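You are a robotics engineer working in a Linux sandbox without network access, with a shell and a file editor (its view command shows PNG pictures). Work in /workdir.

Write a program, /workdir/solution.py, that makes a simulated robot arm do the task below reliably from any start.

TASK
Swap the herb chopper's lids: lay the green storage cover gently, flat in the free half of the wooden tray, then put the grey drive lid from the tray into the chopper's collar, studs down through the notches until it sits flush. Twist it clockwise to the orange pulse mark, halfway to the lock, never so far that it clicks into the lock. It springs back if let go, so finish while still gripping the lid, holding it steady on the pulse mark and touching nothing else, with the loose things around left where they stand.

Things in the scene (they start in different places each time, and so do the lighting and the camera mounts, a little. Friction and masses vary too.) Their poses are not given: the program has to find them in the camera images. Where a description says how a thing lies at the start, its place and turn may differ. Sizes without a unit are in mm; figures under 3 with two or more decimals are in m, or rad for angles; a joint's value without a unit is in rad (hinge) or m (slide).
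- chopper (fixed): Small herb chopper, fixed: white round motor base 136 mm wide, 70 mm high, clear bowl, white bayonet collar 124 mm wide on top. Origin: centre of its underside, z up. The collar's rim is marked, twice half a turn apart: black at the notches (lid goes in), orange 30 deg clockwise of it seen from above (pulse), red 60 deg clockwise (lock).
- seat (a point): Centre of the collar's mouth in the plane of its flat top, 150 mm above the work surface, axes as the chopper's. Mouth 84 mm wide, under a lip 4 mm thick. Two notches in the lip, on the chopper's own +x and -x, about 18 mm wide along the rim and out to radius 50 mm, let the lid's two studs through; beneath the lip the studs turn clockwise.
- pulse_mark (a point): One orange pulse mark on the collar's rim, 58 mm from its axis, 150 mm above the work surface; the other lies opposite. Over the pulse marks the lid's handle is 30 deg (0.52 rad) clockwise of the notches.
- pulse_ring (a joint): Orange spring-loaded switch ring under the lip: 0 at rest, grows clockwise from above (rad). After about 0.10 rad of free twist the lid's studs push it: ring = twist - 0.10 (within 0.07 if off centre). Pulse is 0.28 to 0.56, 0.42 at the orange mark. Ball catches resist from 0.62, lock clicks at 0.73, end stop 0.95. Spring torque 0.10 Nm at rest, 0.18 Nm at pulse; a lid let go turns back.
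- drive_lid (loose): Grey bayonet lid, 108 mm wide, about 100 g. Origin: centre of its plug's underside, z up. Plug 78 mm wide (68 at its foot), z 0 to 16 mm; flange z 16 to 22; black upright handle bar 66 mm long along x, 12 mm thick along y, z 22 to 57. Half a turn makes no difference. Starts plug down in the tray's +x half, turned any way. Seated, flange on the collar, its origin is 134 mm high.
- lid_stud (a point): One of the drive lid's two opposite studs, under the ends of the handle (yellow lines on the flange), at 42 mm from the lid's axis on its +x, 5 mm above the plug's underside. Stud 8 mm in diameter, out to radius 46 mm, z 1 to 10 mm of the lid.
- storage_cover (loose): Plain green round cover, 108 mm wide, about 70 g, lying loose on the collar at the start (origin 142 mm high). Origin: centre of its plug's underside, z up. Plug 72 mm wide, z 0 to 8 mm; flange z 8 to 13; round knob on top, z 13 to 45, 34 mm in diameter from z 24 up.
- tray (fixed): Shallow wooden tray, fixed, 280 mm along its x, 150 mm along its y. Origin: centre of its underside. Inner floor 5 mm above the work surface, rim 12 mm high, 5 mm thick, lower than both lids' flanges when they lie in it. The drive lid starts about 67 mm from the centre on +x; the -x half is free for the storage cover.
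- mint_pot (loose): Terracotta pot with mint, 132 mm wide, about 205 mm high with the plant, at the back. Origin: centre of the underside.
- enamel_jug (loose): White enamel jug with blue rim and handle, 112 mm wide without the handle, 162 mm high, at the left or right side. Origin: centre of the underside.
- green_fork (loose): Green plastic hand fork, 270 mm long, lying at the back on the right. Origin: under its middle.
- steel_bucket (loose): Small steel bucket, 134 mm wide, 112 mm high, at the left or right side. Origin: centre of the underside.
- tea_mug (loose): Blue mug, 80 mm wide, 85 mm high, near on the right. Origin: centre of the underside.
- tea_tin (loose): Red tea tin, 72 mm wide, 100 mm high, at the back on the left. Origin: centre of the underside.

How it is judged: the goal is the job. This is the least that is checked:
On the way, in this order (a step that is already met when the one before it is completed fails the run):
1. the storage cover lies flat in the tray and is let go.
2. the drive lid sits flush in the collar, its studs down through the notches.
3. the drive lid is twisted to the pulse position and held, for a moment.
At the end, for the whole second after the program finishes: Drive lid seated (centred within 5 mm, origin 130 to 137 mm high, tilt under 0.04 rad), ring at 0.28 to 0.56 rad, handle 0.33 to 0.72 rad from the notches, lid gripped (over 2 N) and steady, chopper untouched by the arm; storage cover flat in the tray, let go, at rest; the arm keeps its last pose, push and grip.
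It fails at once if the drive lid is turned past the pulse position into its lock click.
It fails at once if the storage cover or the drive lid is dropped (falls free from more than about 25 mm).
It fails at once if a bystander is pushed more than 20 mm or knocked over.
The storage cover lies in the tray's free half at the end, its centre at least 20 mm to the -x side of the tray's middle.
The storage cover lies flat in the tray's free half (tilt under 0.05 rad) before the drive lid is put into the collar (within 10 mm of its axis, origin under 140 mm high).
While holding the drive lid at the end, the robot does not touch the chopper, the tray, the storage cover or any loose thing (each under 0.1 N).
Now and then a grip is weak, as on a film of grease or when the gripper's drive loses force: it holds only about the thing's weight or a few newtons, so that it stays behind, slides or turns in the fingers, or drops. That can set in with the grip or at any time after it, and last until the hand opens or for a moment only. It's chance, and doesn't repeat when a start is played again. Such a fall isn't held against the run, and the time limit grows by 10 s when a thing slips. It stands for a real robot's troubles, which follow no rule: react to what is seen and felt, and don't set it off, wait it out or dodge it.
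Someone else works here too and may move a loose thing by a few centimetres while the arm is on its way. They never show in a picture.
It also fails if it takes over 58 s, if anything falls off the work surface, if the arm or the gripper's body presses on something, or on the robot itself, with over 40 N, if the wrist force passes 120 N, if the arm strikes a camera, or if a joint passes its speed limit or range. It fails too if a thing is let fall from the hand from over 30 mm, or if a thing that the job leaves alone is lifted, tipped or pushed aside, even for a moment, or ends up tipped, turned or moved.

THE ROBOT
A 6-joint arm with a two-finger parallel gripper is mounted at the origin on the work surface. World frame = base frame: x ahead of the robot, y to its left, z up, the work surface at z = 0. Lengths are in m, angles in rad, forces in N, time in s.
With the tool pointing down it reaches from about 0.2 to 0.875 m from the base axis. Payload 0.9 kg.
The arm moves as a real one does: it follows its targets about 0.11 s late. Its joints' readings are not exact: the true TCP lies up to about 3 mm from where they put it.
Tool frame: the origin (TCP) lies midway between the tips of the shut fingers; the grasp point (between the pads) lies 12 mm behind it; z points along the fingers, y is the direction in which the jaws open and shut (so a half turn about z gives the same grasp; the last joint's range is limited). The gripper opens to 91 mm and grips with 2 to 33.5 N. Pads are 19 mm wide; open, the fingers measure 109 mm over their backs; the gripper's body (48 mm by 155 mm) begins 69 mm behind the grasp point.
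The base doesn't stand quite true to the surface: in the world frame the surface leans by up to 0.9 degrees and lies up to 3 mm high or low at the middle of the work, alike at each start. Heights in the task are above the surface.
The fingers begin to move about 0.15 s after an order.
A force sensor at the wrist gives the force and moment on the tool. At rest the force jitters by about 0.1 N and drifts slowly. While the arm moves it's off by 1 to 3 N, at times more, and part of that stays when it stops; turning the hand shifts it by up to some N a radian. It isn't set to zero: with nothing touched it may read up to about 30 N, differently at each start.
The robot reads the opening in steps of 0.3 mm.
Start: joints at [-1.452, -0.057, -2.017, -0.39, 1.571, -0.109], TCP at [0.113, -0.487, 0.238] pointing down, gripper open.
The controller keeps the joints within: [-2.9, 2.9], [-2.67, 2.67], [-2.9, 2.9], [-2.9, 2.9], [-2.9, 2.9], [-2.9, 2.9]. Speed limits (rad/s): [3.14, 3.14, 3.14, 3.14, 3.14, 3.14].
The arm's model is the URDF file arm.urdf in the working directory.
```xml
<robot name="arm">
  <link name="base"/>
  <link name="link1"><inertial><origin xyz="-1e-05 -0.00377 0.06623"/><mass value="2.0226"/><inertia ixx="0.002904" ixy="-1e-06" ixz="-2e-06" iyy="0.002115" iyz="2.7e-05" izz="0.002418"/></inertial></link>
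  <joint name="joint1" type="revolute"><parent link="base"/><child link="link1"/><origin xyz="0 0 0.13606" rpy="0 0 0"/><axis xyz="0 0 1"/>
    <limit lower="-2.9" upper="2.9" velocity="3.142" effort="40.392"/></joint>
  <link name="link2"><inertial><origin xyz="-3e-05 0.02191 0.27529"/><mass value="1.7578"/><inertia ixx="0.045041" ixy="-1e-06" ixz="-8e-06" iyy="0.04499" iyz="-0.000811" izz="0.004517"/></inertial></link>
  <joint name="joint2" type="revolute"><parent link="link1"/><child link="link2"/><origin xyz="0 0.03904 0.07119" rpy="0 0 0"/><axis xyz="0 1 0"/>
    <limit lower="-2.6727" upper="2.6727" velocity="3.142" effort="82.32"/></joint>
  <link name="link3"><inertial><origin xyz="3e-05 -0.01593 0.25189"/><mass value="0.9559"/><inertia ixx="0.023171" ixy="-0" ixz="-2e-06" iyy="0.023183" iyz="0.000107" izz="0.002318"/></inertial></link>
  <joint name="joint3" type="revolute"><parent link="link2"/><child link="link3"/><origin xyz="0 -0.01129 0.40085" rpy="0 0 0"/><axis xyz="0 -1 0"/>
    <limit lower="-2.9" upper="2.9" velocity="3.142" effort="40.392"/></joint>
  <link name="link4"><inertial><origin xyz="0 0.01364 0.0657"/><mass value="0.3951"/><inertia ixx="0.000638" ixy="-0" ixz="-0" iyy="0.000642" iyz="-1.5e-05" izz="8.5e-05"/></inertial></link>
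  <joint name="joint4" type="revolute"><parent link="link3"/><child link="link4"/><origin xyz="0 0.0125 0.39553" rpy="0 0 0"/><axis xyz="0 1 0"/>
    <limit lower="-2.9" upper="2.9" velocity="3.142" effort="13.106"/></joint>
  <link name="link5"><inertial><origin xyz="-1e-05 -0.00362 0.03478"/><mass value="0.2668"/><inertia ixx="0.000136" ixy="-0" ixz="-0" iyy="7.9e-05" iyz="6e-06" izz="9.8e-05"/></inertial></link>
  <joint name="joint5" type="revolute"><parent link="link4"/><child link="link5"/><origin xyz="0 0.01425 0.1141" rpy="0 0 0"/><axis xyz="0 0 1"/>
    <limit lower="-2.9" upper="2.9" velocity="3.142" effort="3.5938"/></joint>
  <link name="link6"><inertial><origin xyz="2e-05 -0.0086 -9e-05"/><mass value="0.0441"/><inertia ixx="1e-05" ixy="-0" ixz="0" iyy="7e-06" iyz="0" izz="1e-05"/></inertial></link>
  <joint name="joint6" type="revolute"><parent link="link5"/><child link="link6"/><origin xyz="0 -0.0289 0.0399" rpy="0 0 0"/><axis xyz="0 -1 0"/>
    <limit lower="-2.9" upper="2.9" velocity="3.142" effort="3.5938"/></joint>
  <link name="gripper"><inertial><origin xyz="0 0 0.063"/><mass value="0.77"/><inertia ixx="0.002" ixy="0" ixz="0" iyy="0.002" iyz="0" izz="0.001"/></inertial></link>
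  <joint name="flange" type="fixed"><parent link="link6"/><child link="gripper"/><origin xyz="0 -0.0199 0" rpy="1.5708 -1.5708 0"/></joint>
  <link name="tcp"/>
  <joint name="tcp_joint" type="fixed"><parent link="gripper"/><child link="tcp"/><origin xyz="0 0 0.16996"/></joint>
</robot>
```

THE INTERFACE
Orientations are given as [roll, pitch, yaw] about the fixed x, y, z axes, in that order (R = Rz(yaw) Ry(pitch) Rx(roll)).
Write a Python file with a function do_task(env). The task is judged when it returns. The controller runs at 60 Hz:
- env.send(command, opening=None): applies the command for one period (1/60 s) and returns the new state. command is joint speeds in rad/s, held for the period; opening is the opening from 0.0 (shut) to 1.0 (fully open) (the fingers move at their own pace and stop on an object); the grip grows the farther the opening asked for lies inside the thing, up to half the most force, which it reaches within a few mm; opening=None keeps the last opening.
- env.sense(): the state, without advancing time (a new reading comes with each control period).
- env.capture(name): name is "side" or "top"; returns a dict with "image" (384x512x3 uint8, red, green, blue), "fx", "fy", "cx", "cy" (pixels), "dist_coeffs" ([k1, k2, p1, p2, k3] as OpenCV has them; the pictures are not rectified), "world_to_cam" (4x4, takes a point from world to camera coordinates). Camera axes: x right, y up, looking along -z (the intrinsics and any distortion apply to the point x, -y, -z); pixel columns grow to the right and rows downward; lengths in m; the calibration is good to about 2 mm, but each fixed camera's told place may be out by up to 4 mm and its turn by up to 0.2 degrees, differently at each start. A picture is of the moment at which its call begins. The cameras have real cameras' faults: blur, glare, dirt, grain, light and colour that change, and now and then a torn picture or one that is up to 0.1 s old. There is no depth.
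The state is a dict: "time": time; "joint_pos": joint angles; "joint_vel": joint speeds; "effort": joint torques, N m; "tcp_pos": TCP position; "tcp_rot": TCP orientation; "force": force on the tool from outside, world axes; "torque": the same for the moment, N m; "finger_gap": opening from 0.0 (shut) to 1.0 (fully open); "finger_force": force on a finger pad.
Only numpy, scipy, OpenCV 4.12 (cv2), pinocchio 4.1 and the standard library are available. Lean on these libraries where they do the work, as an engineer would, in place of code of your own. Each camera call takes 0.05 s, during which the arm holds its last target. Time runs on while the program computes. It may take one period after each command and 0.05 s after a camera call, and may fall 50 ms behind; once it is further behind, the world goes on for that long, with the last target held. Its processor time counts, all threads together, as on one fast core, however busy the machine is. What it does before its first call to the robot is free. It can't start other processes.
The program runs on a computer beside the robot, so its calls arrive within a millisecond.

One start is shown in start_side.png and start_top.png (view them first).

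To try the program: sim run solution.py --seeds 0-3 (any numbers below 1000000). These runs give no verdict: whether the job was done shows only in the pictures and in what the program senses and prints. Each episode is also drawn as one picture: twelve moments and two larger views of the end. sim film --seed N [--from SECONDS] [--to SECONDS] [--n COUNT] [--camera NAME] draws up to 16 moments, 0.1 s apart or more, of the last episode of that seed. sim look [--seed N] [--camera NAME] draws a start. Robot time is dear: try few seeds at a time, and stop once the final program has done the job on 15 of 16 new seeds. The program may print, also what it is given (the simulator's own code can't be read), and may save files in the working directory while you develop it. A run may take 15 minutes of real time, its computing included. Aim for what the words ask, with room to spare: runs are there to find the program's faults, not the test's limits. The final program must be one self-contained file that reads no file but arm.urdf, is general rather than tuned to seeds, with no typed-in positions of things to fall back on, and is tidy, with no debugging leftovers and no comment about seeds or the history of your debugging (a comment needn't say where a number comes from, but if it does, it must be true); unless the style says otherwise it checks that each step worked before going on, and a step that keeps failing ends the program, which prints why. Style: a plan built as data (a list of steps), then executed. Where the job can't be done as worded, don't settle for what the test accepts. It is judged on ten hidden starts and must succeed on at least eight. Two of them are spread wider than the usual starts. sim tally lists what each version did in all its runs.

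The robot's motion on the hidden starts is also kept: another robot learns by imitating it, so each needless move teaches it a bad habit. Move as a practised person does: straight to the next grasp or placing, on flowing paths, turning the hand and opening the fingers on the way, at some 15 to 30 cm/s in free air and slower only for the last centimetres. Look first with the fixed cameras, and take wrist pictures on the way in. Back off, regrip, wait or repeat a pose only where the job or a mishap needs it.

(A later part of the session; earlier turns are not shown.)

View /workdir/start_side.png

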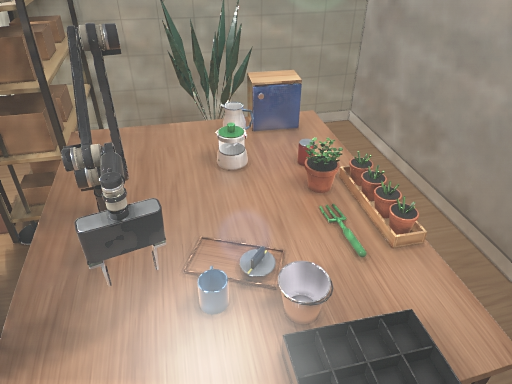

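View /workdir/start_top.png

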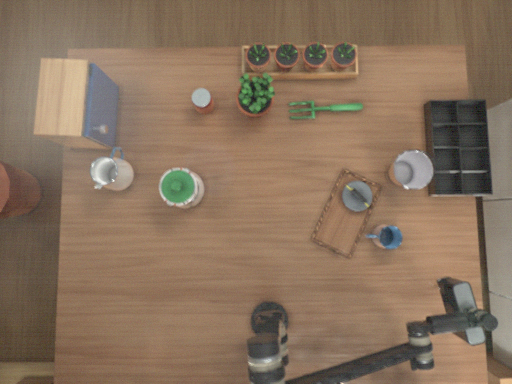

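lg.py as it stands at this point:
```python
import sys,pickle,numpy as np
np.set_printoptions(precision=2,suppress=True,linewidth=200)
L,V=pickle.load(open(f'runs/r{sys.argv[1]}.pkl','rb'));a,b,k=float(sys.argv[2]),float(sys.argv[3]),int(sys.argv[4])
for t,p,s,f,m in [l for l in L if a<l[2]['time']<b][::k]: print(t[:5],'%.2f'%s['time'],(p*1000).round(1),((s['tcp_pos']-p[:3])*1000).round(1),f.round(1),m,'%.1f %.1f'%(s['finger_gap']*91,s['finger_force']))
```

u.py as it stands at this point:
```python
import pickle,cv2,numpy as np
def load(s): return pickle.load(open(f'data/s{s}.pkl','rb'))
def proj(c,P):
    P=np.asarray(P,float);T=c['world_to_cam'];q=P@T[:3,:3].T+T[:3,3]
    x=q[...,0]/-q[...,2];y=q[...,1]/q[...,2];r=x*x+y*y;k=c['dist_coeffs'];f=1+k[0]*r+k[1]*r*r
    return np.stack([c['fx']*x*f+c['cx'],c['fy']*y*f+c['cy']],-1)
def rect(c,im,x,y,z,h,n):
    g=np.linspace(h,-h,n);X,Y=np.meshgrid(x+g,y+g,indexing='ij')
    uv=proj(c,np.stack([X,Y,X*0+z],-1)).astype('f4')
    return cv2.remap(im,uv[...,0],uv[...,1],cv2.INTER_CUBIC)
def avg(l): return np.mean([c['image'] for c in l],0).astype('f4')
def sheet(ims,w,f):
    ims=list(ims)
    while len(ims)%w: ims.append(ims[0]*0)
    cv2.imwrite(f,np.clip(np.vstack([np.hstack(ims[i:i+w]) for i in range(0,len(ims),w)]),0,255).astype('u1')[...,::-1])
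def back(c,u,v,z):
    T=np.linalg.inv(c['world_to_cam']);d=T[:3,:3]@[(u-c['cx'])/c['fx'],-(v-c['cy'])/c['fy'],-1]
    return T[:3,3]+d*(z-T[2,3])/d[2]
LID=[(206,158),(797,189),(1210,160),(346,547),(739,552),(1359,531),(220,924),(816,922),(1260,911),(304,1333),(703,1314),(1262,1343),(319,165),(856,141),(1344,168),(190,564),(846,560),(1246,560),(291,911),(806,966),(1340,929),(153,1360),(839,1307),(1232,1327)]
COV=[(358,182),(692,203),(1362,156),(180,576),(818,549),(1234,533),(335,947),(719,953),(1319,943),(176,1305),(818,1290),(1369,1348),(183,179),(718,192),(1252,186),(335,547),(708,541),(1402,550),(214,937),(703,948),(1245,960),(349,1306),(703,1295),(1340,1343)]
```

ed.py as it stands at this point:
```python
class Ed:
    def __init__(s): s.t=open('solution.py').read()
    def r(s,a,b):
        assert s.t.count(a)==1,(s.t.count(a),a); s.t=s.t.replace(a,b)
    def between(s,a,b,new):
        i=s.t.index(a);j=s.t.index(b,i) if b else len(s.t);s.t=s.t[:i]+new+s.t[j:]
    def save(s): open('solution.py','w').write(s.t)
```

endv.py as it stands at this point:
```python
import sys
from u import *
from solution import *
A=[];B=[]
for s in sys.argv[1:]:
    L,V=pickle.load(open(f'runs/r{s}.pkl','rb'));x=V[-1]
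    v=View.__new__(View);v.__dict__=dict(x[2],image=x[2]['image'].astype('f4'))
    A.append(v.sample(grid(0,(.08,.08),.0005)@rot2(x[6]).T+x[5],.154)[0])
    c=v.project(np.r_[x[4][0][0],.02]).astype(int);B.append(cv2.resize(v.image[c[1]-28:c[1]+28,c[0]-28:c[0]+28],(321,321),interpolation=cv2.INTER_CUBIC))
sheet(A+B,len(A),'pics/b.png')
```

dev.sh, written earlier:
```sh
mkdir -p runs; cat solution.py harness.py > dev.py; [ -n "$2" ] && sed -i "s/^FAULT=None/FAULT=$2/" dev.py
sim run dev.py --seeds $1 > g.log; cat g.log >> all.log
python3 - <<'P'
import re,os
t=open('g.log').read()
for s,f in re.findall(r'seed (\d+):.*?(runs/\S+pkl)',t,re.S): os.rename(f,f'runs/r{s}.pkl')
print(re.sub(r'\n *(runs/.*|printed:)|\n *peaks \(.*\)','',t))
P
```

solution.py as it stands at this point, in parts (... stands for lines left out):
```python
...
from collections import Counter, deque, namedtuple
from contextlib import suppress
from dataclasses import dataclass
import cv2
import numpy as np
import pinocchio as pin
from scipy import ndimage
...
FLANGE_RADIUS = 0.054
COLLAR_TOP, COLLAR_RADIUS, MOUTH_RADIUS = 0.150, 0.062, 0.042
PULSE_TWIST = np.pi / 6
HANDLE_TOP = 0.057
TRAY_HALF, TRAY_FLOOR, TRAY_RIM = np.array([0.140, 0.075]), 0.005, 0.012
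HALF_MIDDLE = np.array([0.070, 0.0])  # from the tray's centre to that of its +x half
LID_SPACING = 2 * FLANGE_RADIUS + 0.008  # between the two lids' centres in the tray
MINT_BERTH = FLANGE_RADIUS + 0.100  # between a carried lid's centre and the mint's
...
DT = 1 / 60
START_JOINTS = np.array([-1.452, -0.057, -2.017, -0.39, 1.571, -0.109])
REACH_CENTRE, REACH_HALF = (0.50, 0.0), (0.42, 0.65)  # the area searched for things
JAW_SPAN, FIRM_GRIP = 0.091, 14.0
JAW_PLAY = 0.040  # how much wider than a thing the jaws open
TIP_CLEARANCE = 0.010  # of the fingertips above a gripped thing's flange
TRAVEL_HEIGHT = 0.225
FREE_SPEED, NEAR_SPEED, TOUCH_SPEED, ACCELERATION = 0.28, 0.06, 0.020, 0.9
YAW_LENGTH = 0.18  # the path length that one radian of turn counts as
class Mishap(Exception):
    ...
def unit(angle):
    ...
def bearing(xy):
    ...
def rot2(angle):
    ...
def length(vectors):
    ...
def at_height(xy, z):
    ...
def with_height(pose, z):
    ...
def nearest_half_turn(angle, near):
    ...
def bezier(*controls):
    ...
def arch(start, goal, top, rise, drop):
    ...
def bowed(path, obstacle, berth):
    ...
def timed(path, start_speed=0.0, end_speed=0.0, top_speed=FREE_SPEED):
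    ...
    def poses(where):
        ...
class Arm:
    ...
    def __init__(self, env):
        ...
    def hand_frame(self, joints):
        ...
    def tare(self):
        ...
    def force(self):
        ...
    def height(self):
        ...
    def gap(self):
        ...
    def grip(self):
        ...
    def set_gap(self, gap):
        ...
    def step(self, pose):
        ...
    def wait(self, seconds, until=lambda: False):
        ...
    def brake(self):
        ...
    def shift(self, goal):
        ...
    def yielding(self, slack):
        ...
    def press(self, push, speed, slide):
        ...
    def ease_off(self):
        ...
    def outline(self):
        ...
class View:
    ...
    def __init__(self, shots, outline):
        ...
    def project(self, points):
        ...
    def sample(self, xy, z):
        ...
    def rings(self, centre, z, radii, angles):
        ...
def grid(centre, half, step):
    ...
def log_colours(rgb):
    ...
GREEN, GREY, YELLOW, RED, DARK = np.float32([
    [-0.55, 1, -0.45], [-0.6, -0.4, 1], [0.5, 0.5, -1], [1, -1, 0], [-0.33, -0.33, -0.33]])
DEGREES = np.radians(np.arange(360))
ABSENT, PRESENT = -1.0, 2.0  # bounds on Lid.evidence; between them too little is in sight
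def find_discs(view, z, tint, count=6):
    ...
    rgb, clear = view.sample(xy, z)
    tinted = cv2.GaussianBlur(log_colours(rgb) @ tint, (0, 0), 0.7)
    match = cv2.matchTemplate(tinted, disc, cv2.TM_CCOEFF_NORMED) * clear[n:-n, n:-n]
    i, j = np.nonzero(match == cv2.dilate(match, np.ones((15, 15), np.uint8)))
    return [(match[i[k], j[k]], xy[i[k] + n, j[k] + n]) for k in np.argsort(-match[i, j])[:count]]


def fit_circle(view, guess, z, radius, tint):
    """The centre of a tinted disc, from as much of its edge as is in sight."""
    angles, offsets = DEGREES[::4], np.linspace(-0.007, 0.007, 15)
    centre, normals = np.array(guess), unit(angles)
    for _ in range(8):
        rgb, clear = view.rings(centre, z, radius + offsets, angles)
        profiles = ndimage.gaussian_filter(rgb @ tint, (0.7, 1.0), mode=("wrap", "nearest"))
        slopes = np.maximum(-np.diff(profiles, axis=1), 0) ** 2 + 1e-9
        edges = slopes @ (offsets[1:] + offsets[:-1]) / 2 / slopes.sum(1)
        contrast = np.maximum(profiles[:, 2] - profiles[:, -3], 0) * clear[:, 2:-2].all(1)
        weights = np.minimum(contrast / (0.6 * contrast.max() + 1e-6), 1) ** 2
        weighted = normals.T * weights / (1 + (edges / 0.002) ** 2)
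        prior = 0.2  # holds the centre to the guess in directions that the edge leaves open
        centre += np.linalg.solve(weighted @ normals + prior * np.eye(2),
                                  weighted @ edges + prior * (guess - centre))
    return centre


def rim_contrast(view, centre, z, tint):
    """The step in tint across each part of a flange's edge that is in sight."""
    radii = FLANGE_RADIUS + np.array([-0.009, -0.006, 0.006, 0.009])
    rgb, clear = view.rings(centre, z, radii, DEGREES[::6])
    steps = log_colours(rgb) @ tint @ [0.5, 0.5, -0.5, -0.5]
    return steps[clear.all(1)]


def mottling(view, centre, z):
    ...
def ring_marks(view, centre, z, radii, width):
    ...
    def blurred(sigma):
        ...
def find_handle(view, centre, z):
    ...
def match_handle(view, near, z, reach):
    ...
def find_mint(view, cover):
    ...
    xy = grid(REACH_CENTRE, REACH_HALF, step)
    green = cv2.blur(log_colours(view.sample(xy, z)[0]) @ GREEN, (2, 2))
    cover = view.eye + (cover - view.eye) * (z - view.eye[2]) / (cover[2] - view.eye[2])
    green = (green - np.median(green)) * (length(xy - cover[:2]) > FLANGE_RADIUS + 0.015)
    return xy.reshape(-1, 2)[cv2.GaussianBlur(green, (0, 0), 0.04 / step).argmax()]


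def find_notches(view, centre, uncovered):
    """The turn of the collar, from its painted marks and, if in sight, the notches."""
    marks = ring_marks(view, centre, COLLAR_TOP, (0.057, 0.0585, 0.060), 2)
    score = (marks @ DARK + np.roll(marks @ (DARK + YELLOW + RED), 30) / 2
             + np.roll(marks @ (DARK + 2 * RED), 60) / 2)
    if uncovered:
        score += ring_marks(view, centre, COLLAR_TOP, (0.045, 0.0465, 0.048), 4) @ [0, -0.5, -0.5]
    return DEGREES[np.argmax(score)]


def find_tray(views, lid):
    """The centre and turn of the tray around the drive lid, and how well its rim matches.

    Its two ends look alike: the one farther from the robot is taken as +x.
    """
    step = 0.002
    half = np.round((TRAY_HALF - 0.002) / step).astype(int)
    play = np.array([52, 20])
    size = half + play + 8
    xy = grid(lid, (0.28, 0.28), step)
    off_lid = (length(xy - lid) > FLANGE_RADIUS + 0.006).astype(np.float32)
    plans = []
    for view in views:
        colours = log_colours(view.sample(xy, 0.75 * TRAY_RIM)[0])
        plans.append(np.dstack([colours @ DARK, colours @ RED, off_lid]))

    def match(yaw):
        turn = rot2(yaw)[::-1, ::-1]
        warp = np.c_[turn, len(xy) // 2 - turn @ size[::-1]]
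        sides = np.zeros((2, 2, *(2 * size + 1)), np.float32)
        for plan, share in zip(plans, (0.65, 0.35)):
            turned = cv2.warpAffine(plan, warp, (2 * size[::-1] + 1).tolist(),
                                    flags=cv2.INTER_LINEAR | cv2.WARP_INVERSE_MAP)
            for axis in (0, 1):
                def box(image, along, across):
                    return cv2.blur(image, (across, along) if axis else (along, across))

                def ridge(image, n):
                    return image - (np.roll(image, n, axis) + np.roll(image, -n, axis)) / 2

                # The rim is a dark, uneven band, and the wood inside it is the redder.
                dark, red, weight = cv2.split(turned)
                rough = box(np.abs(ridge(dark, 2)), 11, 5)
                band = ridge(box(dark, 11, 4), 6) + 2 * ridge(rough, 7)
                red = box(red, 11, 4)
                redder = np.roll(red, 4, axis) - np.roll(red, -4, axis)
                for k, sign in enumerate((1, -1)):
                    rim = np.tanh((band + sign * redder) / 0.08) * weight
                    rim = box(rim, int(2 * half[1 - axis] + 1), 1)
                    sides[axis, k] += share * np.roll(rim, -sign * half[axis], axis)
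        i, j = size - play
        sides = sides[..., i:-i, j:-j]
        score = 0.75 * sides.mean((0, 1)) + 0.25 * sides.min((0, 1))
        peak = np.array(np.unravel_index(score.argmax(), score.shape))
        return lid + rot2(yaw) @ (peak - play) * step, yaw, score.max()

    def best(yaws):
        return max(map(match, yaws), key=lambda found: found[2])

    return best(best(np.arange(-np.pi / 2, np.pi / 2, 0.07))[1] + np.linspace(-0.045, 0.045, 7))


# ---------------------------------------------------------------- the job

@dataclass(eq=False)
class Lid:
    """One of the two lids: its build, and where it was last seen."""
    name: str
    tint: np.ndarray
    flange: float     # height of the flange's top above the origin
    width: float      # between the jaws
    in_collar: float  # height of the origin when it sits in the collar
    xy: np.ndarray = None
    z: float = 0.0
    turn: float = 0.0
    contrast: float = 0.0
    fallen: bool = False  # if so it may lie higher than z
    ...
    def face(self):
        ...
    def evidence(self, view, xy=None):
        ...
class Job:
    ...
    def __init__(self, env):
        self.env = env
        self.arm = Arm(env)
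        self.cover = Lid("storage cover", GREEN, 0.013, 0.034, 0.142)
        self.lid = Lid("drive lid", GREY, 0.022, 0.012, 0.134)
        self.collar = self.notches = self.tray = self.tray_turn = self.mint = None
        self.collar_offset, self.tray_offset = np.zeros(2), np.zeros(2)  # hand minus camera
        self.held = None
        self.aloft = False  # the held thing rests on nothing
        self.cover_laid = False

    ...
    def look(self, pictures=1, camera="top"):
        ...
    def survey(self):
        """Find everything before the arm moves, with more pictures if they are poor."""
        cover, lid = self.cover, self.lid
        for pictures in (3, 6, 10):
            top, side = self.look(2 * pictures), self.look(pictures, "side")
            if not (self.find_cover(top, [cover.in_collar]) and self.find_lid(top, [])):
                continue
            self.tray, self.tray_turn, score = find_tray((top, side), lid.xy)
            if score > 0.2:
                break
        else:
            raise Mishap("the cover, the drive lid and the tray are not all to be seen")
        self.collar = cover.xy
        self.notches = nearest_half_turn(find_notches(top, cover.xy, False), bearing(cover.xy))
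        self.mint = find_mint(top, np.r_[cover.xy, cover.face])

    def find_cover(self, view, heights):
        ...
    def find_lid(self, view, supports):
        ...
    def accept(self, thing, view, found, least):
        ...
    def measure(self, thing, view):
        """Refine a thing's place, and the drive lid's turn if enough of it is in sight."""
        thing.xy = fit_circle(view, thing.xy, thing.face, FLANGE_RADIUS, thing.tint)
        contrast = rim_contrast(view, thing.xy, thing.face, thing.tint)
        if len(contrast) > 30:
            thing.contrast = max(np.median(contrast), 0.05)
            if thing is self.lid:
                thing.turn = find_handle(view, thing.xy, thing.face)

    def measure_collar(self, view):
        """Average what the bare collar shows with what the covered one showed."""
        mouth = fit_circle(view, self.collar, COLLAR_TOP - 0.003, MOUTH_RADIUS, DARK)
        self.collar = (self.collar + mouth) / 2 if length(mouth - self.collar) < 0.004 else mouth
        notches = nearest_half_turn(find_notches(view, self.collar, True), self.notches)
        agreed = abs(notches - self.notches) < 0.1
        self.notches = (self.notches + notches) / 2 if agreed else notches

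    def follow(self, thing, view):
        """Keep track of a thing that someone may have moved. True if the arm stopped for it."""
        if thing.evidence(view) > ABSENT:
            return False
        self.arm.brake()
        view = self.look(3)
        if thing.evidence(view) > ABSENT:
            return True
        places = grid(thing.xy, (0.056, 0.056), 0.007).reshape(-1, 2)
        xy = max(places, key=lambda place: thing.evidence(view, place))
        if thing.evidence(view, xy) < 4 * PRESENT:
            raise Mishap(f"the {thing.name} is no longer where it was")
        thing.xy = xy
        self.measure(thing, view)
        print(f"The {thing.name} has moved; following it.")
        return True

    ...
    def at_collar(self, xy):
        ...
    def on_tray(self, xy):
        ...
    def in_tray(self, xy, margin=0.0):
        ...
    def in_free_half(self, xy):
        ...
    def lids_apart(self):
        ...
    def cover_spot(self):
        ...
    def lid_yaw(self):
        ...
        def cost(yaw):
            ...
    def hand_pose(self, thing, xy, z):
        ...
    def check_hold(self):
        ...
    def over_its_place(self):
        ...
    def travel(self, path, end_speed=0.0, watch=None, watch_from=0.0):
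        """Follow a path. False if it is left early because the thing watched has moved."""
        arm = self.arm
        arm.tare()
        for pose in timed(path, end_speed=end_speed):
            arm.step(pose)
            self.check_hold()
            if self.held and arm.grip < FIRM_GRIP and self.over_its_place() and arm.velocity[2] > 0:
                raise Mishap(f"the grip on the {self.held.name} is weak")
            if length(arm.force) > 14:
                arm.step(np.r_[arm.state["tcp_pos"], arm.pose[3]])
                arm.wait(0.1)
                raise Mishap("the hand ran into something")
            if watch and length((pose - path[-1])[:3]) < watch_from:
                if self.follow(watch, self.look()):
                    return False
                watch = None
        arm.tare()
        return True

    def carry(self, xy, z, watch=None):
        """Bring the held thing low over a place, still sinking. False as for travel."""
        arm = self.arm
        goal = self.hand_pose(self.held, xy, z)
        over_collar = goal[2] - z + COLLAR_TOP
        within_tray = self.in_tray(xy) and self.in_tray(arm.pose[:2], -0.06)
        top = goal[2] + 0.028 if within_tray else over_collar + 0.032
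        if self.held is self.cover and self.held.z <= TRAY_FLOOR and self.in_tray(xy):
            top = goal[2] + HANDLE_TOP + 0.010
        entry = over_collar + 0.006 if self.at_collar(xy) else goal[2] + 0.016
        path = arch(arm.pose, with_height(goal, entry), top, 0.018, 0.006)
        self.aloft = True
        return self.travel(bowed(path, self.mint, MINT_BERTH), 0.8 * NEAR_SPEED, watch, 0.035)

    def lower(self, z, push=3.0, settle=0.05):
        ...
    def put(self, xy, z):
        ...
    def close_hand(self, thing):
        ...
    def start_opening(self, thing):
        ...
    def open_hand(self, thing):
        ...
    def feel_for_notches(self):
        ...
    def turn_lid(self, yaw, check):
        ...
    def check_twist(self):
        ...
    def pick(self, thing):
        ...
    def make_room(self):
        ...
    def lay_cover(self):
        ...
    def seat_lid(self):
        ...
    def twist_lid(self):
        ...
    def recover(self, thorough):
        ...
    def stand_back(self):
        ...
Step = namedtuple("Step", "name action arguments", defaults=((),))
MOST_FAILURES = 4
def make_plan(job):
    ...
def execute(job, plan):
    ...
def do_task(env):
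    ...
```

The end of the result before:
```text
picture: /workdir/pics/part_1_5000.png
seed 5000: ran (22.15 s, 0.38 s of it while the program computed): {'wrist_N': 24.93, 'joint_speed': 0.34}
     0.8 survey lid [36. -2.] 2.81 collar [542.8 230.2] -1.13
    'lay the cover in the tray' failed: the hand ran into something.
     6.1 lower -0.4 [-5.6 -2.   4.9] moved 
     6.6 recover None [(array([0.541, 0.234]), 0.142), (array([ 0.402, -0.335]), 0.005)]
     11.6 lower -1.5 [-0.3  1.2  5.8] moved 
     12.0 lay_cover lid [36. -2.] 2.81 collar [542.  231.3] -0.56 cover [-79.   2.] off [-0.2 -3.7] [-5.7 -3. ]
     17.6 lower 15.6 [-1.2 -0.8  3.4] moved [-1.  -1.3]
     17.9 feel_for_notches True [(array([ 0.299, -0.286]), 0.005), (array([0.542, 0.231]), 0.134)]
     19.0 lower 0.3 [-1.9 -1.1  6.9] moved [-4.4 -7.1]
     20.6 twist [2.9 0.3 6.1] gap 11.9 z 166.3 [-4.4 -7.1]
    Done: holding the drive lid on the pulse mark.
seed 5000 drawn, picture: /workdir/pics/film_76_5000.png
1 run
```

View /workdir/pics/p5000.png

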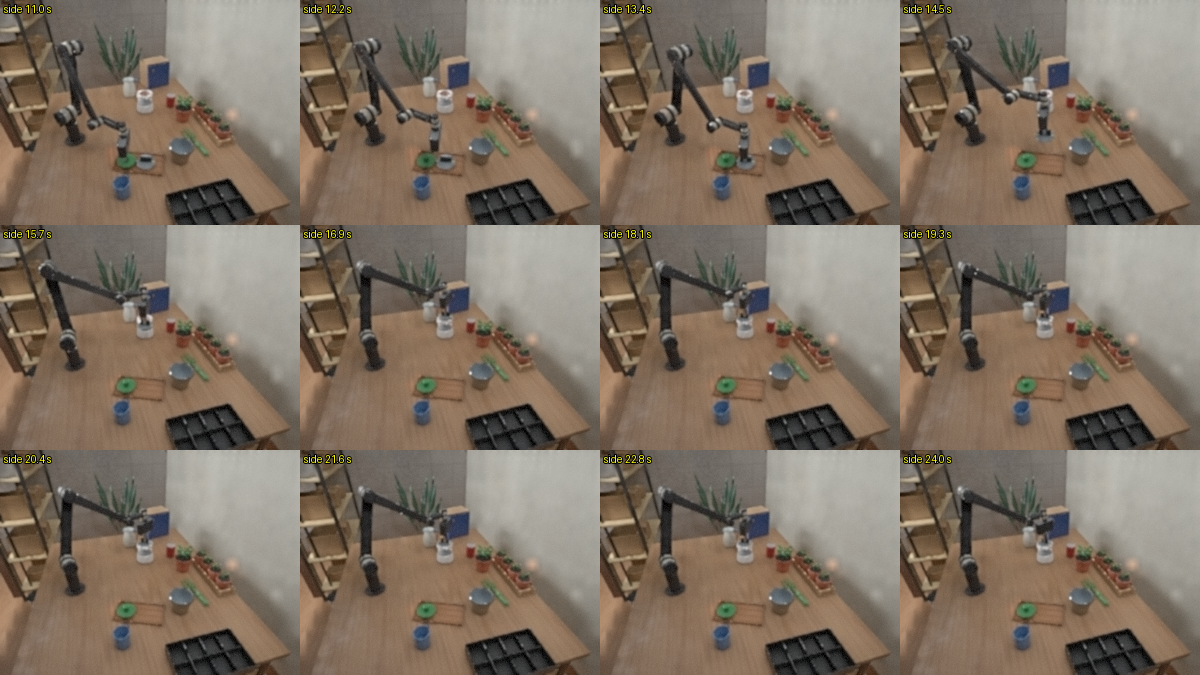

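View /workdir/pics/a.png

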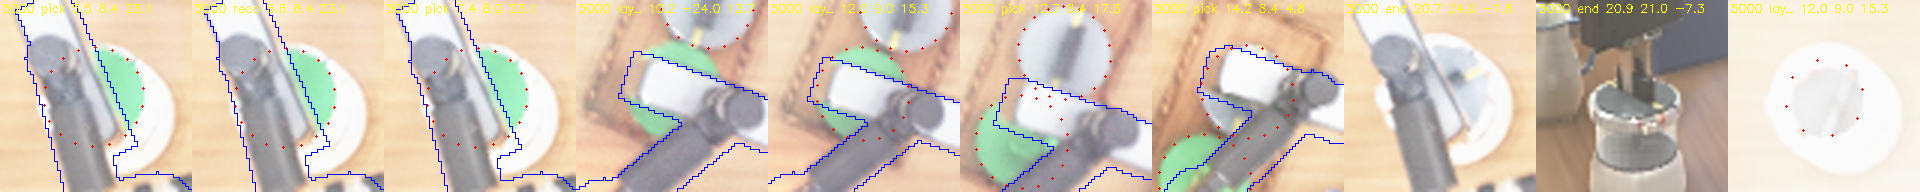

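```bash
cd /workdir; python3 lg.py 5000 4.9 7.9 4; cat > t4.py <<'E'
from u import *
from solution import *
import glob,re
def mk(x):
    v=View.__new__(View);v.__dict__=dict(x[2],image=x[2]['image'].astype('f4'));return v
def rad(v,c,z,R,tint):
    o=np.linspace(-.007,.007,15);p=ndimage.gaussian_filter1d((v.rings(c,z,R+o,DEGREES[::4])[0]@tint).mean(0),1,mode='nearest');s=np.maximum(-np.diff(p),0)**2;return round(float(s@(o[1:]+o[:-1])/2/s.sum()*1000),1)
for f in sorted(glob.glob('runs/r*.pkl')):
    L,V=pickle.load(open(f,'rb'));top,side=mk(V[0]),mk(V[1]);c=V[2][5];op=mk([v for v in V if v[0]=='lay_cover'][-1]) if any(v[0]=='lay_cover' for v in V) else top
    cs=c
    for _ in range(2): cs=fit_circle(side,cs,.1525,.054,GREEN)
    print(f,'r',rad(top,c,.155,.054,GREEN),rad(op,V[-1][5],.147,.042,DARK),'side-top',((cs-c)*1000).round(1),'notch',np.round([V[-1][6],V[2][6],nearest_half_turn(find_notches(side,cs,False),V[-1][6])],2),'hand-top',((L[-1][1][:2]-c)*1000).round(1))
    if '5000' in f:
        A=[]
        for v,cc in((top,c),(op,c),(side,cs)):
            im=v.sample(grid(0,(.08,.08),.0004)@rot2(V[-1][6]).T+cc,.15)[0];A.append((im-im.min())*255/(255-im.min()))
        sheet(A,3,'pics/b.png')
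E
python3 t4.py
```

View /workdir/pics/b.png

```text
pick 4.92 [  542.8   230.2   165.  -1134.5] [ 0.2 -1.6 -0.1] [ 0.3 -0.4 -0. ] [-0.    0.03 -0.04] 73.9 0.0
pick 4.98 [  542.8   230.2   165.  -1134.5] [ 0.2 -1.2 -0.1] [ 0.1 -0.2  0.2] [ 0.01  0.01 -0.02] 73.9 0.0
pick 5.05 [  542.8   230.2   165.  -1134.5] [ 0.2 -1.  -0. ] [ 0.3 -0.3  0.1] [ 0.    0.03 -0.03] 69.0 0.0
pick 5.12 [  542.8   230.2   165.  -1134.5] [ 0.1 -0.7 -0. ] [ 0.1 -0.2  0.2] [ 0.02  0.03 -0.03] 60.2 0.0
pick 5.18 [  542.8   230.2   165.  -1134.5] [ 0.  -0.6 -0. ] [ 0.1 -0.2  0.1] [ 0.01  0.02 -0.03] 50.7 0.0
pick 5.25 [  542.8   230.2   165.  -1134.5] [-0.1 -0.5 -0.1] [-0.1 -0.4  0.5] [-0.02  0.08 -0.03] 40.8 0.1
pick 5.32 [  542.8   230.2   165.  -1134.5] [-1.5 -1.4 -0.4] [-16.   -7.5  13.2] [-1.4   3.15 -0.09] 33.3 16.7
lay_c 5.53 [  542.8   230.2   165.5 -1134.5] [-1.5 -1.4 -0.9] [-0.1  0.  -0. ] [-1.14  2.59 -0.08] 33.3 16.7
lay_c 5.60 [  542.8   230.2   168.2 -1134.5] [-1.5 -1.4 -3.5] [ 2.1  0.7 -2.7] [-0.99  2.18 -0.08] 33.3 16.7
lay_c 5.67 [  542.8   230.2   175.1 -1134.5] [ -1.9  -1.5 -10.3] [ 11.6   4.3 -11.2] [-0.31  0.39 -0.05] 33.3 16.7
lay_c 5.73 [  540.9   228.7   164.8 -1134.5] [-0.4  0.6  1.2] [10.3  4.5 -9.5] [-0.3   0.59 -0.02] 33.3 16.7
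recov 5.80 [  540.9   228.7   164.8 -1134.5] [-0.5  0.5  0.3] [ 12.    5.2 -10.9] [-0.06  0.22 -0.03] 33.3 16.7
recov 5.87 [  542.1   229.6   164.8 -1134.5] [-1.6 -0.3  0.2] [10.3  4.6 -8.8] [-0.28  0.63 -0.03] 33.3 16.7
recov 5.93 [  543.    230.3   164.5 -1134.5] [-2.4 -0.9  0.3] [ 8.5  3.8 -5.9] [-0.47  1.12 -0.04] 33.3 16.7
recov 6.00 [  543.8   230.7   163.1 -1134.5] [-2.9 -1.2  1.5] [0.1 0.5 0.6] [-1.11  2.63 -0.03] 33.3 16.7
recov 6.07 [  543.3   230.5   163.7 -1134.5] [-2.3 -1.   0.9] [-5.6 -2.1  5.1] [-1.57  3.67 -0.05] 33.6 16.6
recov 6.13 [  543.1   230.4   164.7 -1134.5] [-2.  -0.9 -0. ] [-5.5 -2.   5. ] [-1.54  3.63 -0.03] 33.3 16.6
recov 6.20 [  543.1   230.4   165.1 -1134.5] [-2.1 -1.  -0.5] [-1.7 -0.5  1.7] [-1.26  2.97 -0.03] 33.3 16.7
recov 6.27 [  543.1   230.4   165.1 -1134.5] [-1.6 -0.8 -0.4] [10.6  4.7 -9. ] [-0.24  0.49 -0.04] 35.2 1.4
recov 6.33 [  543.1   230.4   165.1 -1134.5] [-0.7 -0.4 -0.2] [ 13.4   6.1 -10.6] [ 0.01  0.02 -0.03] 42.7 0.0
recov 6.40 [  543.1   230.4   165.1 -1134.5] [-0.6  0.2 -0.3] [ 13.    5.8 -10.5] [ 0.    0.02 -0.02] 52.0 0.0
recov 6.47 [  543.1   230.4   165.1 -1134.5] [-0.5  0.4 -0.3] [ 13.1   5.7 -10.7] [ 0.01  0.03 -0.03] 61.8 0.0
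pick 6.63 [  542.2   230.6   165.  -1134.5] [ 1.  -0.8 -0.2] [0.2 0.4 0.1] [ 0.02  0.02 -0.04] 73.7 0.0
pick 6.70 [  541.7   230.8   165.  -1134.5] [ 1.4 -0.8 -0.2] [0.1 0.3 0.1] [ 0.01  0.02 -0.02] 73.9 0.0
pick 6.77 [  541.7   230.8   165.  -1134.5] [ 1.2 -0.5 -0.2] [-0.   0.4  0.3] [ 0.02  0.03 -0.03] 73.9 0.0
pick 6.83 [  541.7   230.8   165.  -1134.5] [ 0.9 -0.4 -0.4] [0.1 0.4 0.1] [ 0.02  0.03 -0.02] 73.9 0.0
pick 6.90 [  541.7   230.8   165.  -1134.5] [ 0.7 -0.3 -0.5] [0.2 0.4 0.1] [ 0.01  0.03 -0.02] 73.4 0.0
pick 6.97 [  541.7   230.8   165.  -1134.5] [ 0.4 -0.3 -0.5] [0.  0.5 0.2] [ 0.02  0.03 -0.03] 66.9 0.0
pick 7.03 [  541.7   230.8   165.  -1134.5] [ 0.3 -0.3 -0.4] [0.2 0.4 0.1] [-0.    0.03 -0.04] 57.9 0.0
pick 7.10 [  541.7   230.8   165.  -1134.5] [ 0.1 -0.3 -0.4] [0.2 0.4 0.1] [ 0.01  0.02 -0.03] 48.1 0.0
pick 7.17 [  541.7   230.8   165.  -1134.5] [ 0.  -0.3 -0.3] [0.2 0.5 0.1] [ 0.01  0.03 -0.04] 38.3 0.0
pick 7.23 [  541.7   230.8   165.  -1134.5] [-1.1 -1.  -0.5] [-5.2 -2.3  3.6] [-0.55  1.16 -0.06] 33.3 16.7
lay_c 7.45 [  541.7   230.8   166.  -1134.5] [-1.1 -1.  -1.5] [ 0.   0.1 -0.2] [-0.54  1.   -0.05] 33.3 16.7
lay_c 7.52 [  541.7   230.8   169.5 -1134.5] [-1.2 -1.  -4.9] [ 3.   1.2 -3.3] [-0.35  0.51 -0.06] 33.3 16.7
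lay_c 7.58 [  541.7   230.8   177.5 -1134.5] [ -1.9  -0.5 -11.8] [ 4.5  2.5 -4.9] [ 0.01  0.03 -0.03] 33.3 16.7
lay_c 7.65 [  541.5   230.4   187.  -1133.8] [ -1.9   0.4 -15.8] [ 5.1  2.9 -4.7] [ 0.01  0.03 -0.03] 33.3 16.7
lay_c 7.72 [  539.9   227.1   193.9 -1128.7] [  0.2   3.8 -13.6] [ 5.6  2.5 -3.6] [ 0.01 -0.   -0.03] 33.3 16.7
lay_c 7.78 [  536.5   219.9   199.5 -1117.7] [  2.7  10.4 -10.4] [ 5.7  3.3 -3.2] [ 0.03 -0.02 -0.04] 33.3 16.7
lay_c 7.85 [  531.    208.3   203.2 -1099.8] [ 6.1 17.8 -6.7] [ 5.   4.  -3.7] [ 0.07 -0.01 -0.03] 33.3 16.7
runs/r102.pkl r -1.2 -0.9 side-top [-2.5 -7.1] notch [-0.28 -0.28 -0.28] hand-top [-0.5 -4.8]
runs/r11.pkl r -1.6 -1.8 side-top [6.2 4.4] notch [-0.66 -0.66 -0.65] hand-top [1.9 3.4]
runs/r115.pkl r -0.9 -0.1 side-top [ 6.7 -1.8] notch [0.45 0.45 0.49] hand-top [ 1.2 -5. ]
runs/r134.pkl r -1.5 -0.8 side-top [7.5 5.7] notch [0.39 0.38 0.4 ] hand-top [-1.8  1.5]
runs/r139.pkl r -1.1 -0.3 side-top [-4.9 -0.3] notch [-0.59 -0.59 -0.59] hand-top [-0.9 -0.1]
runs/r15.pkl r -1.6 -1.5 side-top [-0.7 -0.6] notch [-0.65 -0.65 -0.65] hand-top [-0.2 -0.4]
runs/r200.pkl r -1.5 -1.1 side-top [ 7.8 13.4] notch [-0.45 -0.45 -0.45] hand-top [1.5 3.6]
runs/r201.pkl r -1.9 -1.5 side-top [4.8 5.7] notch [0.12 0.12 0.14] hand-top [ 0.9 -1.5]
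runs/r202.pkl r -1.2 -0.4 side-top [ 2.8 15.1] notch [0.27 0.28 0.28] hand-top [1.1 3.6]
runs/r203.pkl r -1.3 -1.2 side-top [3.9 0.9] notch [-0.38 -0.38 -0.37] hand-top [-2.3 -3.3]
runs/r204.pkl r -1.7 -1.8 side-top [-2.5  4.4] notch [-0.38 -0.38 -0.38] hand-top [-0.2  1.2]
runs/r205.pkl r -1.2 -0.9 side-top [3.2 2.4] notch [-0.44 -0.44 -0.45] hand-top [-4.4 -0.7]
runs/r206.pkl r -1.6 -1.0 side-top [2.8 4. ] notch [-0.24 -0.24 -0.24] hand-top [ 0.4 -2.1]
runs/r207.pkl r -1.6 -0.8 side-top [2.7 4.2] notch [0.1  0.1  0.12] hand-top [1.5 2.1]
runs/r21.pkl r -1.3 -0.5 side-top [-5.3 -5. ] notch [-0.58 -0.58 -0.58] hand-top [-3.3 -5. ]
runs/r210.pkl r -1.6 -0.5 side-top [-0.1 19.8] notch [0.16 0.16 1.64] hand-top [-2.7  6.9]
runs/r211.pkl r -1.1 -0.0 side-top [ 3.3 10.4] notch [0.19 0.19 0.19] hand-top [1.1 0.5]
runs/r212.pkl r -1.7 -1.3 side-top [-0.3 -4. ] notch [0.4  0.4  0.38] hand-top [-0.7 -0.5]
runs/r213.pkl r -1.8 -1.2 side-top [ 1.7 -4.8] notch [-0.14 -0.14 -0.16] hand-top [-3. -3.]
runs/r214.pkl r -1.3 -0.8 side-top [ 8.4 16.6] notch [0.56 0.56 0.58] hand-top [-0.8  3.5]
runs/r215.pkl r -1.2 -1.1 side-top [4.2 9.1] notch [0.49 0.49 0.51] hand-top [ 1.3 -2.4]
runs/r216.pkl r -1.1 -0.5 side-top [-3.  -5.2] notch [0.14 0.14 0.14] hand-top [-1.2 -2.9]
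runs/r217.pkl r -1.4 -1.1 side-top [-5.3 -2.6] notch [0.23 0.23 0.23] hand-top [ 3.3 -4. ]
runs/r5000.pkl r -2.3 -0.8 side-top [-5.8 -5.1] notch [-0.56 -1.13 -0.7 ] hand-top [-8.5 -6.4]
runs/r61.pkl r -1.5 -0.3 side-top [ 0.4 -1.6] notch [0.3 0.3 0.3] hand-top [ 0.2 -1.6]
runs/r8.pkl r -1.1 -0.3 side-top [0.9 0.8] notch [0.4  0.4  0.42] hand-top [2.1 2.1]
runs/r9.pkl r -2.5 -2.2 side-top [-10.3   5.9] notch [0.44 0.37 0.4 ] hand-top [ 1.1 -4.5]
```

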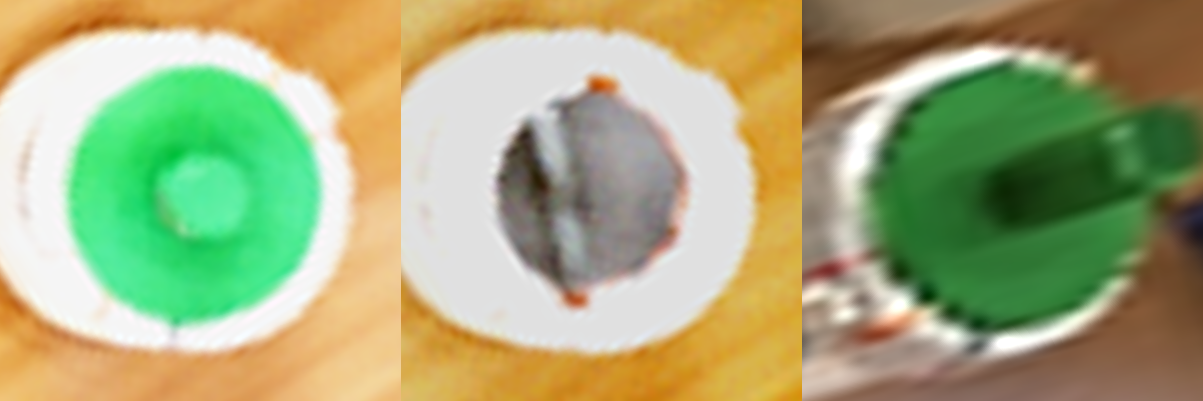

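```bash
cd /workdir; python3 - <<'E'
from ed import *
e=Ed()
e.between('def fit_circle','def rim_contrast','''def fit_circle(view, centre, radius, z, tint):
    """Refine a tinted disc's centre and apparent radius from as much of its edge as is in sight."""
    angles, offsets = DEGREES[::4], np.linspace(-0.007, 0.007, 15)
    guess, circle = np.r_[centre, radius], np.r_[centre, radius]
    outwards = np.c_[unit(angles), np.ones(len(angles))]
    prior = np.diag([0.2, 0.2, 3.0])  # holds to the guess whatever the edge leaves open
    for _ in range(8):
        rgb, clear = view.rings(circle[:2], z, circle[2] + offsets, angles)
        profiles = ndimage.gaussian_filter(rgb @ tint, (0.7, 1.0), mode=("wrap", "nearest"))
        slopes = np.maximum(-np.diff(profiles, axis=1), 0) ** 2 + 1e-9
        edges = slopes @ (offsets[1:] + offsets[:-1]) / 2 / slopes.sum(1)
        contrast = np.maximum(profiles[:, 2] - profiles[:, -3], 0) * clear[:, 2:-2].all(1)
        weights = np.minimum(contrast / (0.6 * contrast.max() + 1e-6), 1) ** 2
        weighted = outwards.T * weights / (1 + (edges / 0.002) ** 2)
        circle += np.linalg.solve(weighted @ outwards + prior,
                                  weighted @ edges + prior @ (guess - circle))
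    return circle[:2], circle[2]


''')
e.between('def find_notches','def find_tray','''def notch_scores(view, centre, uncovered=False):
    """Per degree of the collar's turn: how well its marks and, if bare, its notches match."""
    marks = ring_marks(view, centre, COLLAR_TOP, (0.057, 0.0585, 0.060), 2)
    score = (marks @ DARK + np.roll(marks @ (DARK + YELLOW + RED), 30) / 2
             + np.roll(marks @ (DARK + 2 * RED), 60) / 2)
    if uncovered:
        score += ring_marks(view, centre, COLLAR_TOP, (0.044, 0.046, 0.048), 4) @ [0, -0.5, -0.5]
    return score / (score.std() + 1e-9)


''')
e.r('    contrast: float = 0.0\n','    radius: float = FLANGE_RADIUS  # as it appears: glare shrinks it\n    contrast: float = 0.0\n')
e.r('thing.xy = fit_circle(view, thing.xy, thing.face, FLANGE_RADIUS, thing.tint)','thing.xy, radius = fit_circle(view, thing.xy, thing.radius, thing.face, thing.tint)')
e.r('thing.contrast = max(np.median(contrast), 0.05)','thing.radius, thing.contrast = radius, max(np.median(contrast), 0.05)')
e.r('''        self.notches = nearest_half_turn(find_notches(top, cover.xy, False), bearing(cover.xy))
''','''        from_side = cover.xy  # the two cameras disagree by more than one fit takes up
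        for _ in range(2):
            from_side, _ = fit_circle(side, from_side, FLANGE_RADIUS, cover.face - 0.0025, GREEN)
        self.notch_scores = notch_scores(top, cover.xy) + 0.7 * notch_scores(side, from_side)
        self.notches = nearest_half_turn(DEGREES[self.notch_scores.argmax()], bearing(cover.xy))
''')
e.between('    def measure_collar','    def follow','''    def measure_collar(self, view):
        """Pool what the bare collar shows with what the covered one showed."""
        mouth, _ = fit_circle(view, self.collar, MOUTH_RADIUS, COLLAR_TOP - 0.003, DARK)
        self.collar = (self.collar + mouth) / 2
        scores = self.notch_scores + 2 * notch_scores(view, self.collar, uncovered=True)
        self.notches = nearest_half_turn(DEGREES[scores.argmax()], self.notches)

''')
e.r('        self.collar = self.notches = self.tray = self.tray_turn = self.mint = None\n','        self.collar = self.notches = self.notch_scores = None\n        self.tray = self.tray_turn = self.mint = None\n')
e.r('''        arm = self.arm
        arm.set_gap(0.0)
        arm.wait(0.9, until=lambda: arm.grip > 1 and arm.gap < thing.width + 0.001)
        arm.wait(0.07)
''','''        """Shut the jaws; if the thing cannot slide to their middle, go to it instead."""
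        arm = self.arm
        arm.set_gap(0.0)
        arm.wait(0.1)
        arm.tare()
        arm.wait(0.8, until=lambda: arm.grip > 1 and arm.gap < thing.width + 0.001)
        for period in range(round(0.6 / DT)):
            slide = arm.yielding(1.5)
            arm.step(arm.pose + np.r_[slide, 0, 0])
            if period >= 3 and not slide.any():
                break
''')
e.save()
E
cat > t4.py <<'E'
from u import *
from solution import *
import glob
def mk(x):
    v=View.__new__(View);v.__dict__=dict(x[2],image=x[2]['image'].astype('f4'));return v
class Env:
    def sense(s): return load(0)['s']
for f in sorted(glob.glob('runs/r*.pkl')):
    L,V=pickle.load(open(f,'rb'));vs=[mk(V[1]),mk(V[0])];top=vs[1];lc=[v for v in V if v[0]=='lay_cover']
    if not lc: continue
    j=Job(Env());j.look=lambda *a:vs.pop();j.survey();c,n=j.collar,j.notches;op=mk(lc[-1]);j.measure_collar(op)
    g=[v for v in V if v[0]=='pick' and length(v[3][:2]-c)<.008 and v[3][2]<.167]
    j.measure(j.cover,mk(g[-1]));co=g[-1][3][:2]-j.cover.xy
    j.cover.xy,j.cover.z=lc[-1][3][:2]-co,.005;j.measure(j.cover,op);a=j.cover.xy;r0=j.cover.radius;j.measure(j.cover,mk(V[-2]))
    print(f,'mouth-cover',((j.collar-c)*2000).round(1),np.round([V[-1][6],n,j.notches,nearest_half_turn(DEGREES[notch_scores(op,j.collar,True).argmax()],n)],2),'partial-full',((a-j.cover.xy)*1000).round(1),'R',round(r0*1000,1),round(j.cover.radius*1000,1))
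E
python3 t4.py
```

```text
runs/r102.pkl mouth-cover [ 0.8 -1.9] [-0.28 -0.28 -0.28 -0.28] partial-full [ 0.7 -0.1] R 52.8 53.7
runs/r11.pkl mouth-cover [ 1.3 -0.7] [-0.66 -0.66 -0.66 -0.66] partial-full [-0.1 -0.5] R 52.4 54.1
runs/r115.pkl mouth-cover [1.6 1.8] [0.45 0.45 0.45 0.45] partial-full [3.6 2.5] R 53.1 53.5
runs/r134.pkl mouth-cover [-0.   0.9] [0.39 0.38 0.4  0.4 ] partial-full [0.4 0.9] R 52.4 53.5
runs/r139.pkl mouth-cover [0.3 0.1] [-0.59 -0.59 -0.59 -0.59] partial-full [-0.   0.2] R 52.9 53.8
runs/r15.pkl mouth-cover [0.5 0.8] [-0.65 -0.63 -0.65 -0.65] partial-full [ 0.  -1.4] R 52.4 53.5
runs/r200.pkl mouth-cover [-0.4 -0.1] [-0.45 -0.45 -0.45 -0.45] partial-full [ 0.5 -1.6] R 52.5 53.8
runs/r201.pkl mouth-cover [ 0.7 -0.9] [0.12 0.12 0.12 0.12] partial-full [ 0.5 -0.4] R 52.2 53.7
runs/r202.pkl mouth-cover [ 0.3 -0.7] [0.27 0.28 0.26 0.26] partial-full [1.2 0.1] R 52.7 54.7
runs/r203.pkl mouth-cover [-0.4 -0.1] [-0.38 -0.37 -0.37 -0.37] partial-full [ 0.3 -0.1] R 52.7 53.9
runs/r204.pkl mouth-cover [ 1.  -0.7] [-0.38 -0.38 -0.38 -0.38] partial-full [0.7 0.4] R 52.3 53.7
runs/r205.pkl mouth-cover [-0.6 -1.6] [-0.44 -0.44 -0.44 -0.44] partial-full [-0.8 -5.6] R 52.8 53.9
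runs/r206.pkl mouth-cover [ 1.4 -1.9] [-0.24 -0.24 -0.24 -0.24] partial-full [-0.4  0.2] R 52.4 53.7
runs/r207.pkl mouth-cover [ 0.2 -0.9] [0.1 0.1 0.1 0.1] partial-full [-0.2 -1.5] R 52.4 54.0
runs/r21.pkl mouth-cover [ 0.9 -2.3] [-0.58 -0.58 -0.58 -0.58] partial-full [-1.  -0.8] R 52.7 53.6
runs/r210.pkl mouth-cover [-0.9  0.1] [0.16 0.16 0.16 0.16] partial-full [0.  1.3] R 52.3 53.7
runs/r211.pkl mouth-cover [ 0.7 -1. ] [0.19 0.19 0.19 0.19] partial-full [-0.5 -0.5] R 52.8 53.3
runs/r212.pkl mouth-cover [0.  1.7] [0.4 0.4 0.4 0.4] partial-full [-0.3  0.9] R 52.4 54.0
runs/r213.pkl mouth-cover [0.7 1.6] [-0.14 -0.14 -0.14 -0.14] partial-full [-0.2  1.4] R 52.2 53.7
runs/r214.pkl mouth-cover [ 0.7 -1.8] [0.56 0.56 0.56 0.56] partial-full [ 0.3 -0. ] R 52.7 53.8
runs/r215.pkl mouth-cover [ 0.8 -1.6] [0.49 0.49 0.49 0.49] partial-full [0.8 0.2] R 52.8 53.8
runs/r216.pkl mouth-cover [-0.4 -1. ] [0.14 0.14 0.14 0.14] partial-full [-0.3  0.3] R 52.9 53.9
runs/r217.pkl mouth-cover [-0.1 -0.8] [0.23 0.23 0.23 0.23] partial-full [ 0.1 -1.1] R 52.6 53.8
runs/r5000.pkl mouth-cover [-1.   0.7] [-0.56 -0.68 -0.68 -0.68] partial-full [1. 0.] R 50.6 54.5
runs/r61.pkl mouth-cover [0.  0.9] [0.3 0.3 0.3 0.3] partial-full [0.3 0.2] R 52.5 53.8
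runs/r8.pkl mouth-cover [ 1.4 -0.8] [0.4 0.4 0.4 0.4] partial-full [0.3 0.1] R 52.8 53.9
runs/r9.pkl mouth-cover [-0.6  0.8] [0.44 0.38 0.38 0.38] partial-full [-4.6  1.5] R 51.6 54.6
```

```bash
cd /workdir; python3 - <<'E'
from ed import *
e=Ed()
e.r('''TRAY_FLOOR
            if on_floor:''','''TRAY_FLOOR
            cover.radius = FLANGE_RADIUS
            if on_floor:''')
e.r('# as it appears: glare shrinks it',"# as it appears: the white collar's glare shrinks it")
e.save()
E
bash dev.sh 5000,9; python3 endv.py 5000 9;  bash dev.sh 212 "('seat_lid',1.2,0.4)"
```

View /workdir/pics/b.png

```text
seed 5000: ran (19.58 s, 0.4 s of it while the program computed): {'wrist_N': 9.05, 'joint_speed': 0.29}
     0.8 survey lid [36. -2.] 2.81 collar [538.8 228.3] -0.68
     9.6 lower -1.4 [-0.5  1.2  6. ] moved 
     9.9 lay_cover lid [36. -2.] 2.81 collar [538.3 228.6] -0.68 cover [-83.   3.] off [-1.6 -1.6] [-4.  -3.4]
     16.4 lower 0.3 [ 0.1 -0.7  3.8] moved [0. 0.]
     18.0 twist [ 0.  -1.3  6.9] gap 11.9 z 166.2 [-0.5 -2.6]
    Done: holding the drive lid on the pulse mark.
seed 9: ran (19.74 s, 0.38 s of it while the program computed): {'wrist_N': 6.23, 'joint_speed': 0.38}
     0.8 survey lid [38.  0.] 1.73 collar [599.3 286.4] 0.38
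     10.1 lower -1.3 [-1.2  0.5  4.9] moved 
     10.4 lay_cover lid [38. -0.] 1.75 collar [599.1 286.8] 0.38 cover [-77.  -4.] off [ 0.3 -0.1] [-5.6  1.4]
     16.6 lower 0.8 [-0.2 -0.6  3.3] moved [0. 0.]
     18.1 twist [ 2.4 -3.   6.8] gap 11.9 z 166.6 [ 0.4 -2.9]
    Done: holding the drive lid on the pulse mark.
seed 9 drawn, picture: /workdir/pics/film_78_9.png
seed 5000 drawn, picture: /workdir/pics/film_78_5000.png
2 run

seed 212: ran (26.57 s, 0.74 s of it while the program computed): {'wrist_N': 6.21, 'joint_speed': 0.45}
     0.9 survey lid [50.  2.] 1.92 collar [545.3 234.5] 0.40
     9.7 lower -1.4 [-1.5  0.4  6.5] moved 
     10.1 lay_cover lid [50.  2.] 1.92 collar [545.4 235.3] 0.40 cover [-69.   1.] off [0.3 0.2] [-0.9 -1. ]
    'seat the drive lid' failed: the drive lid slipped out of the fingers.
     17.1 recover None [(array([ 0.349, -0.206]), 0.005), (array([0.446, 0.036]), 0.0)]
     23.4 lower 0.8 [-0.6 -1.   5. ] moved [-0.8 -0.2]
     25.0 twist [3.6 1.1 6. ] gap 11.9 z 166.8 [-0.8 -0.2]
    Done: holding the drive lid on the pulse mark.
seed 212 drawn, picture: /workdir/pics/film_79_212.png
1 run
```

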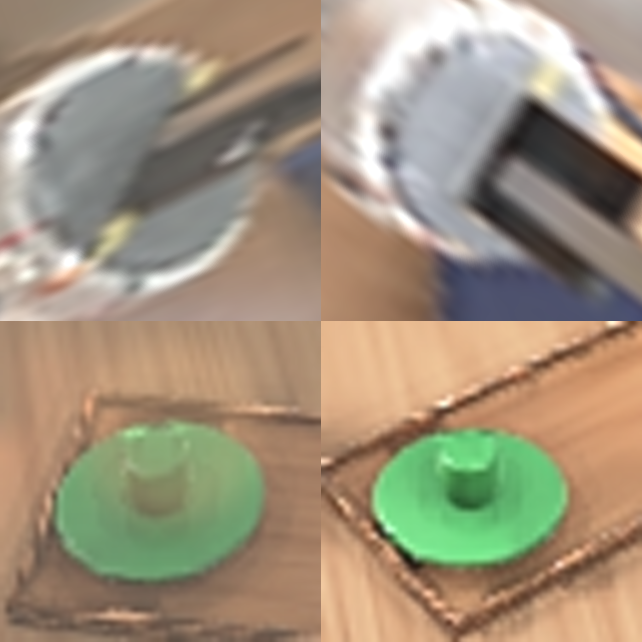

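```bash
cd /workdir; md5sum solution.py; sim run solution.py --seeds 7000-7007 | sed 's/peaks (.*)//' | tee f1.log
```

```text
c1ccd5e6f2ee6ab2ead611b2d82591c9  solution.py
seed 7000: ran (19.92 s, 0.42 s of it while the program computed)
  : {'wrist_N': 9.31, 'joint_speed': 0.36}
  printed:
    Done: holding the drive lid on the pulse mark.
seed 7001: ran (17.92 s, 0.42 s of it while the program computed)
  : {'wrist_N': 5.74, 'joint_speed': 0.23}
  printed:
    Done: holding the drive lid on the pulse mark.
seed 7002: ran (16.77 s, 0.45 s of it while the program computed)
  : {'wrist_N': 7.3, 'joint_speed': 0.29}
  printed:
    Done: holding the drive lid on the pulse mark.
seed 7003: ran (18.78 s, 0.4 s of it while the program computed)
  : {'wrist_N': 5.65, 'joint_speed': 0.26}
  printed:
    Done: holding the drive lid on the pulse mark.
seed 7004: ran (17.49 s, 0.41 s of it while the program computed)
  : {'wrist_N': 8.74, 'joint_speed': 0.45}
  printed:
    Done: holding the drive lid on the pulse mark.
seed 7005: ran (19.63 s, 0.4 s of it while the program computed)
  : {'wrist_N': 7.85, 'joint_speed': 0.25}
  printed:
    'lay the cover in the tray' failed: the grip on the storage cover is weak.
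    Done: holding the drive lid on the pulse mark.
seed 7006: ran (16.77 s, 0.4 s of it while the program computed)
  : {'wrist_N': 5.79, 'joint_speed': 0.24}
  printed:
    Done: holding the drive lid on the pulse mark.
seed 7007: ran (18.61 s, 0.39 s of it while the program computed)
  : {'wrist_N': 5.68, 'joint_speed': 0.42}
  printed:
    Done: holding the drive lid on the pulse mark.
seed 7000 drawn, picture: /workdir/pics/film_87_7000.png
seed 7001 drawn, picture: /workdir/pics/film_87_7001.png
seed 7002 drawn, picture: /workdir/pics/film_87_7002.png
seed 7003 drawn, picture: /workdir/pics/film_87_7003.png
seed 7004 drawn, picture: /workdir/pics/film_87_7004.png
seed 7005 drawn, picture: /workdir/pics/film_87_7005.png
seed 7006 drawn, picture: /workdir/pics/film_87_7006.png
seed 7007 drawn, picture: /workdir/pics/film_87_7007.png
8 run
```

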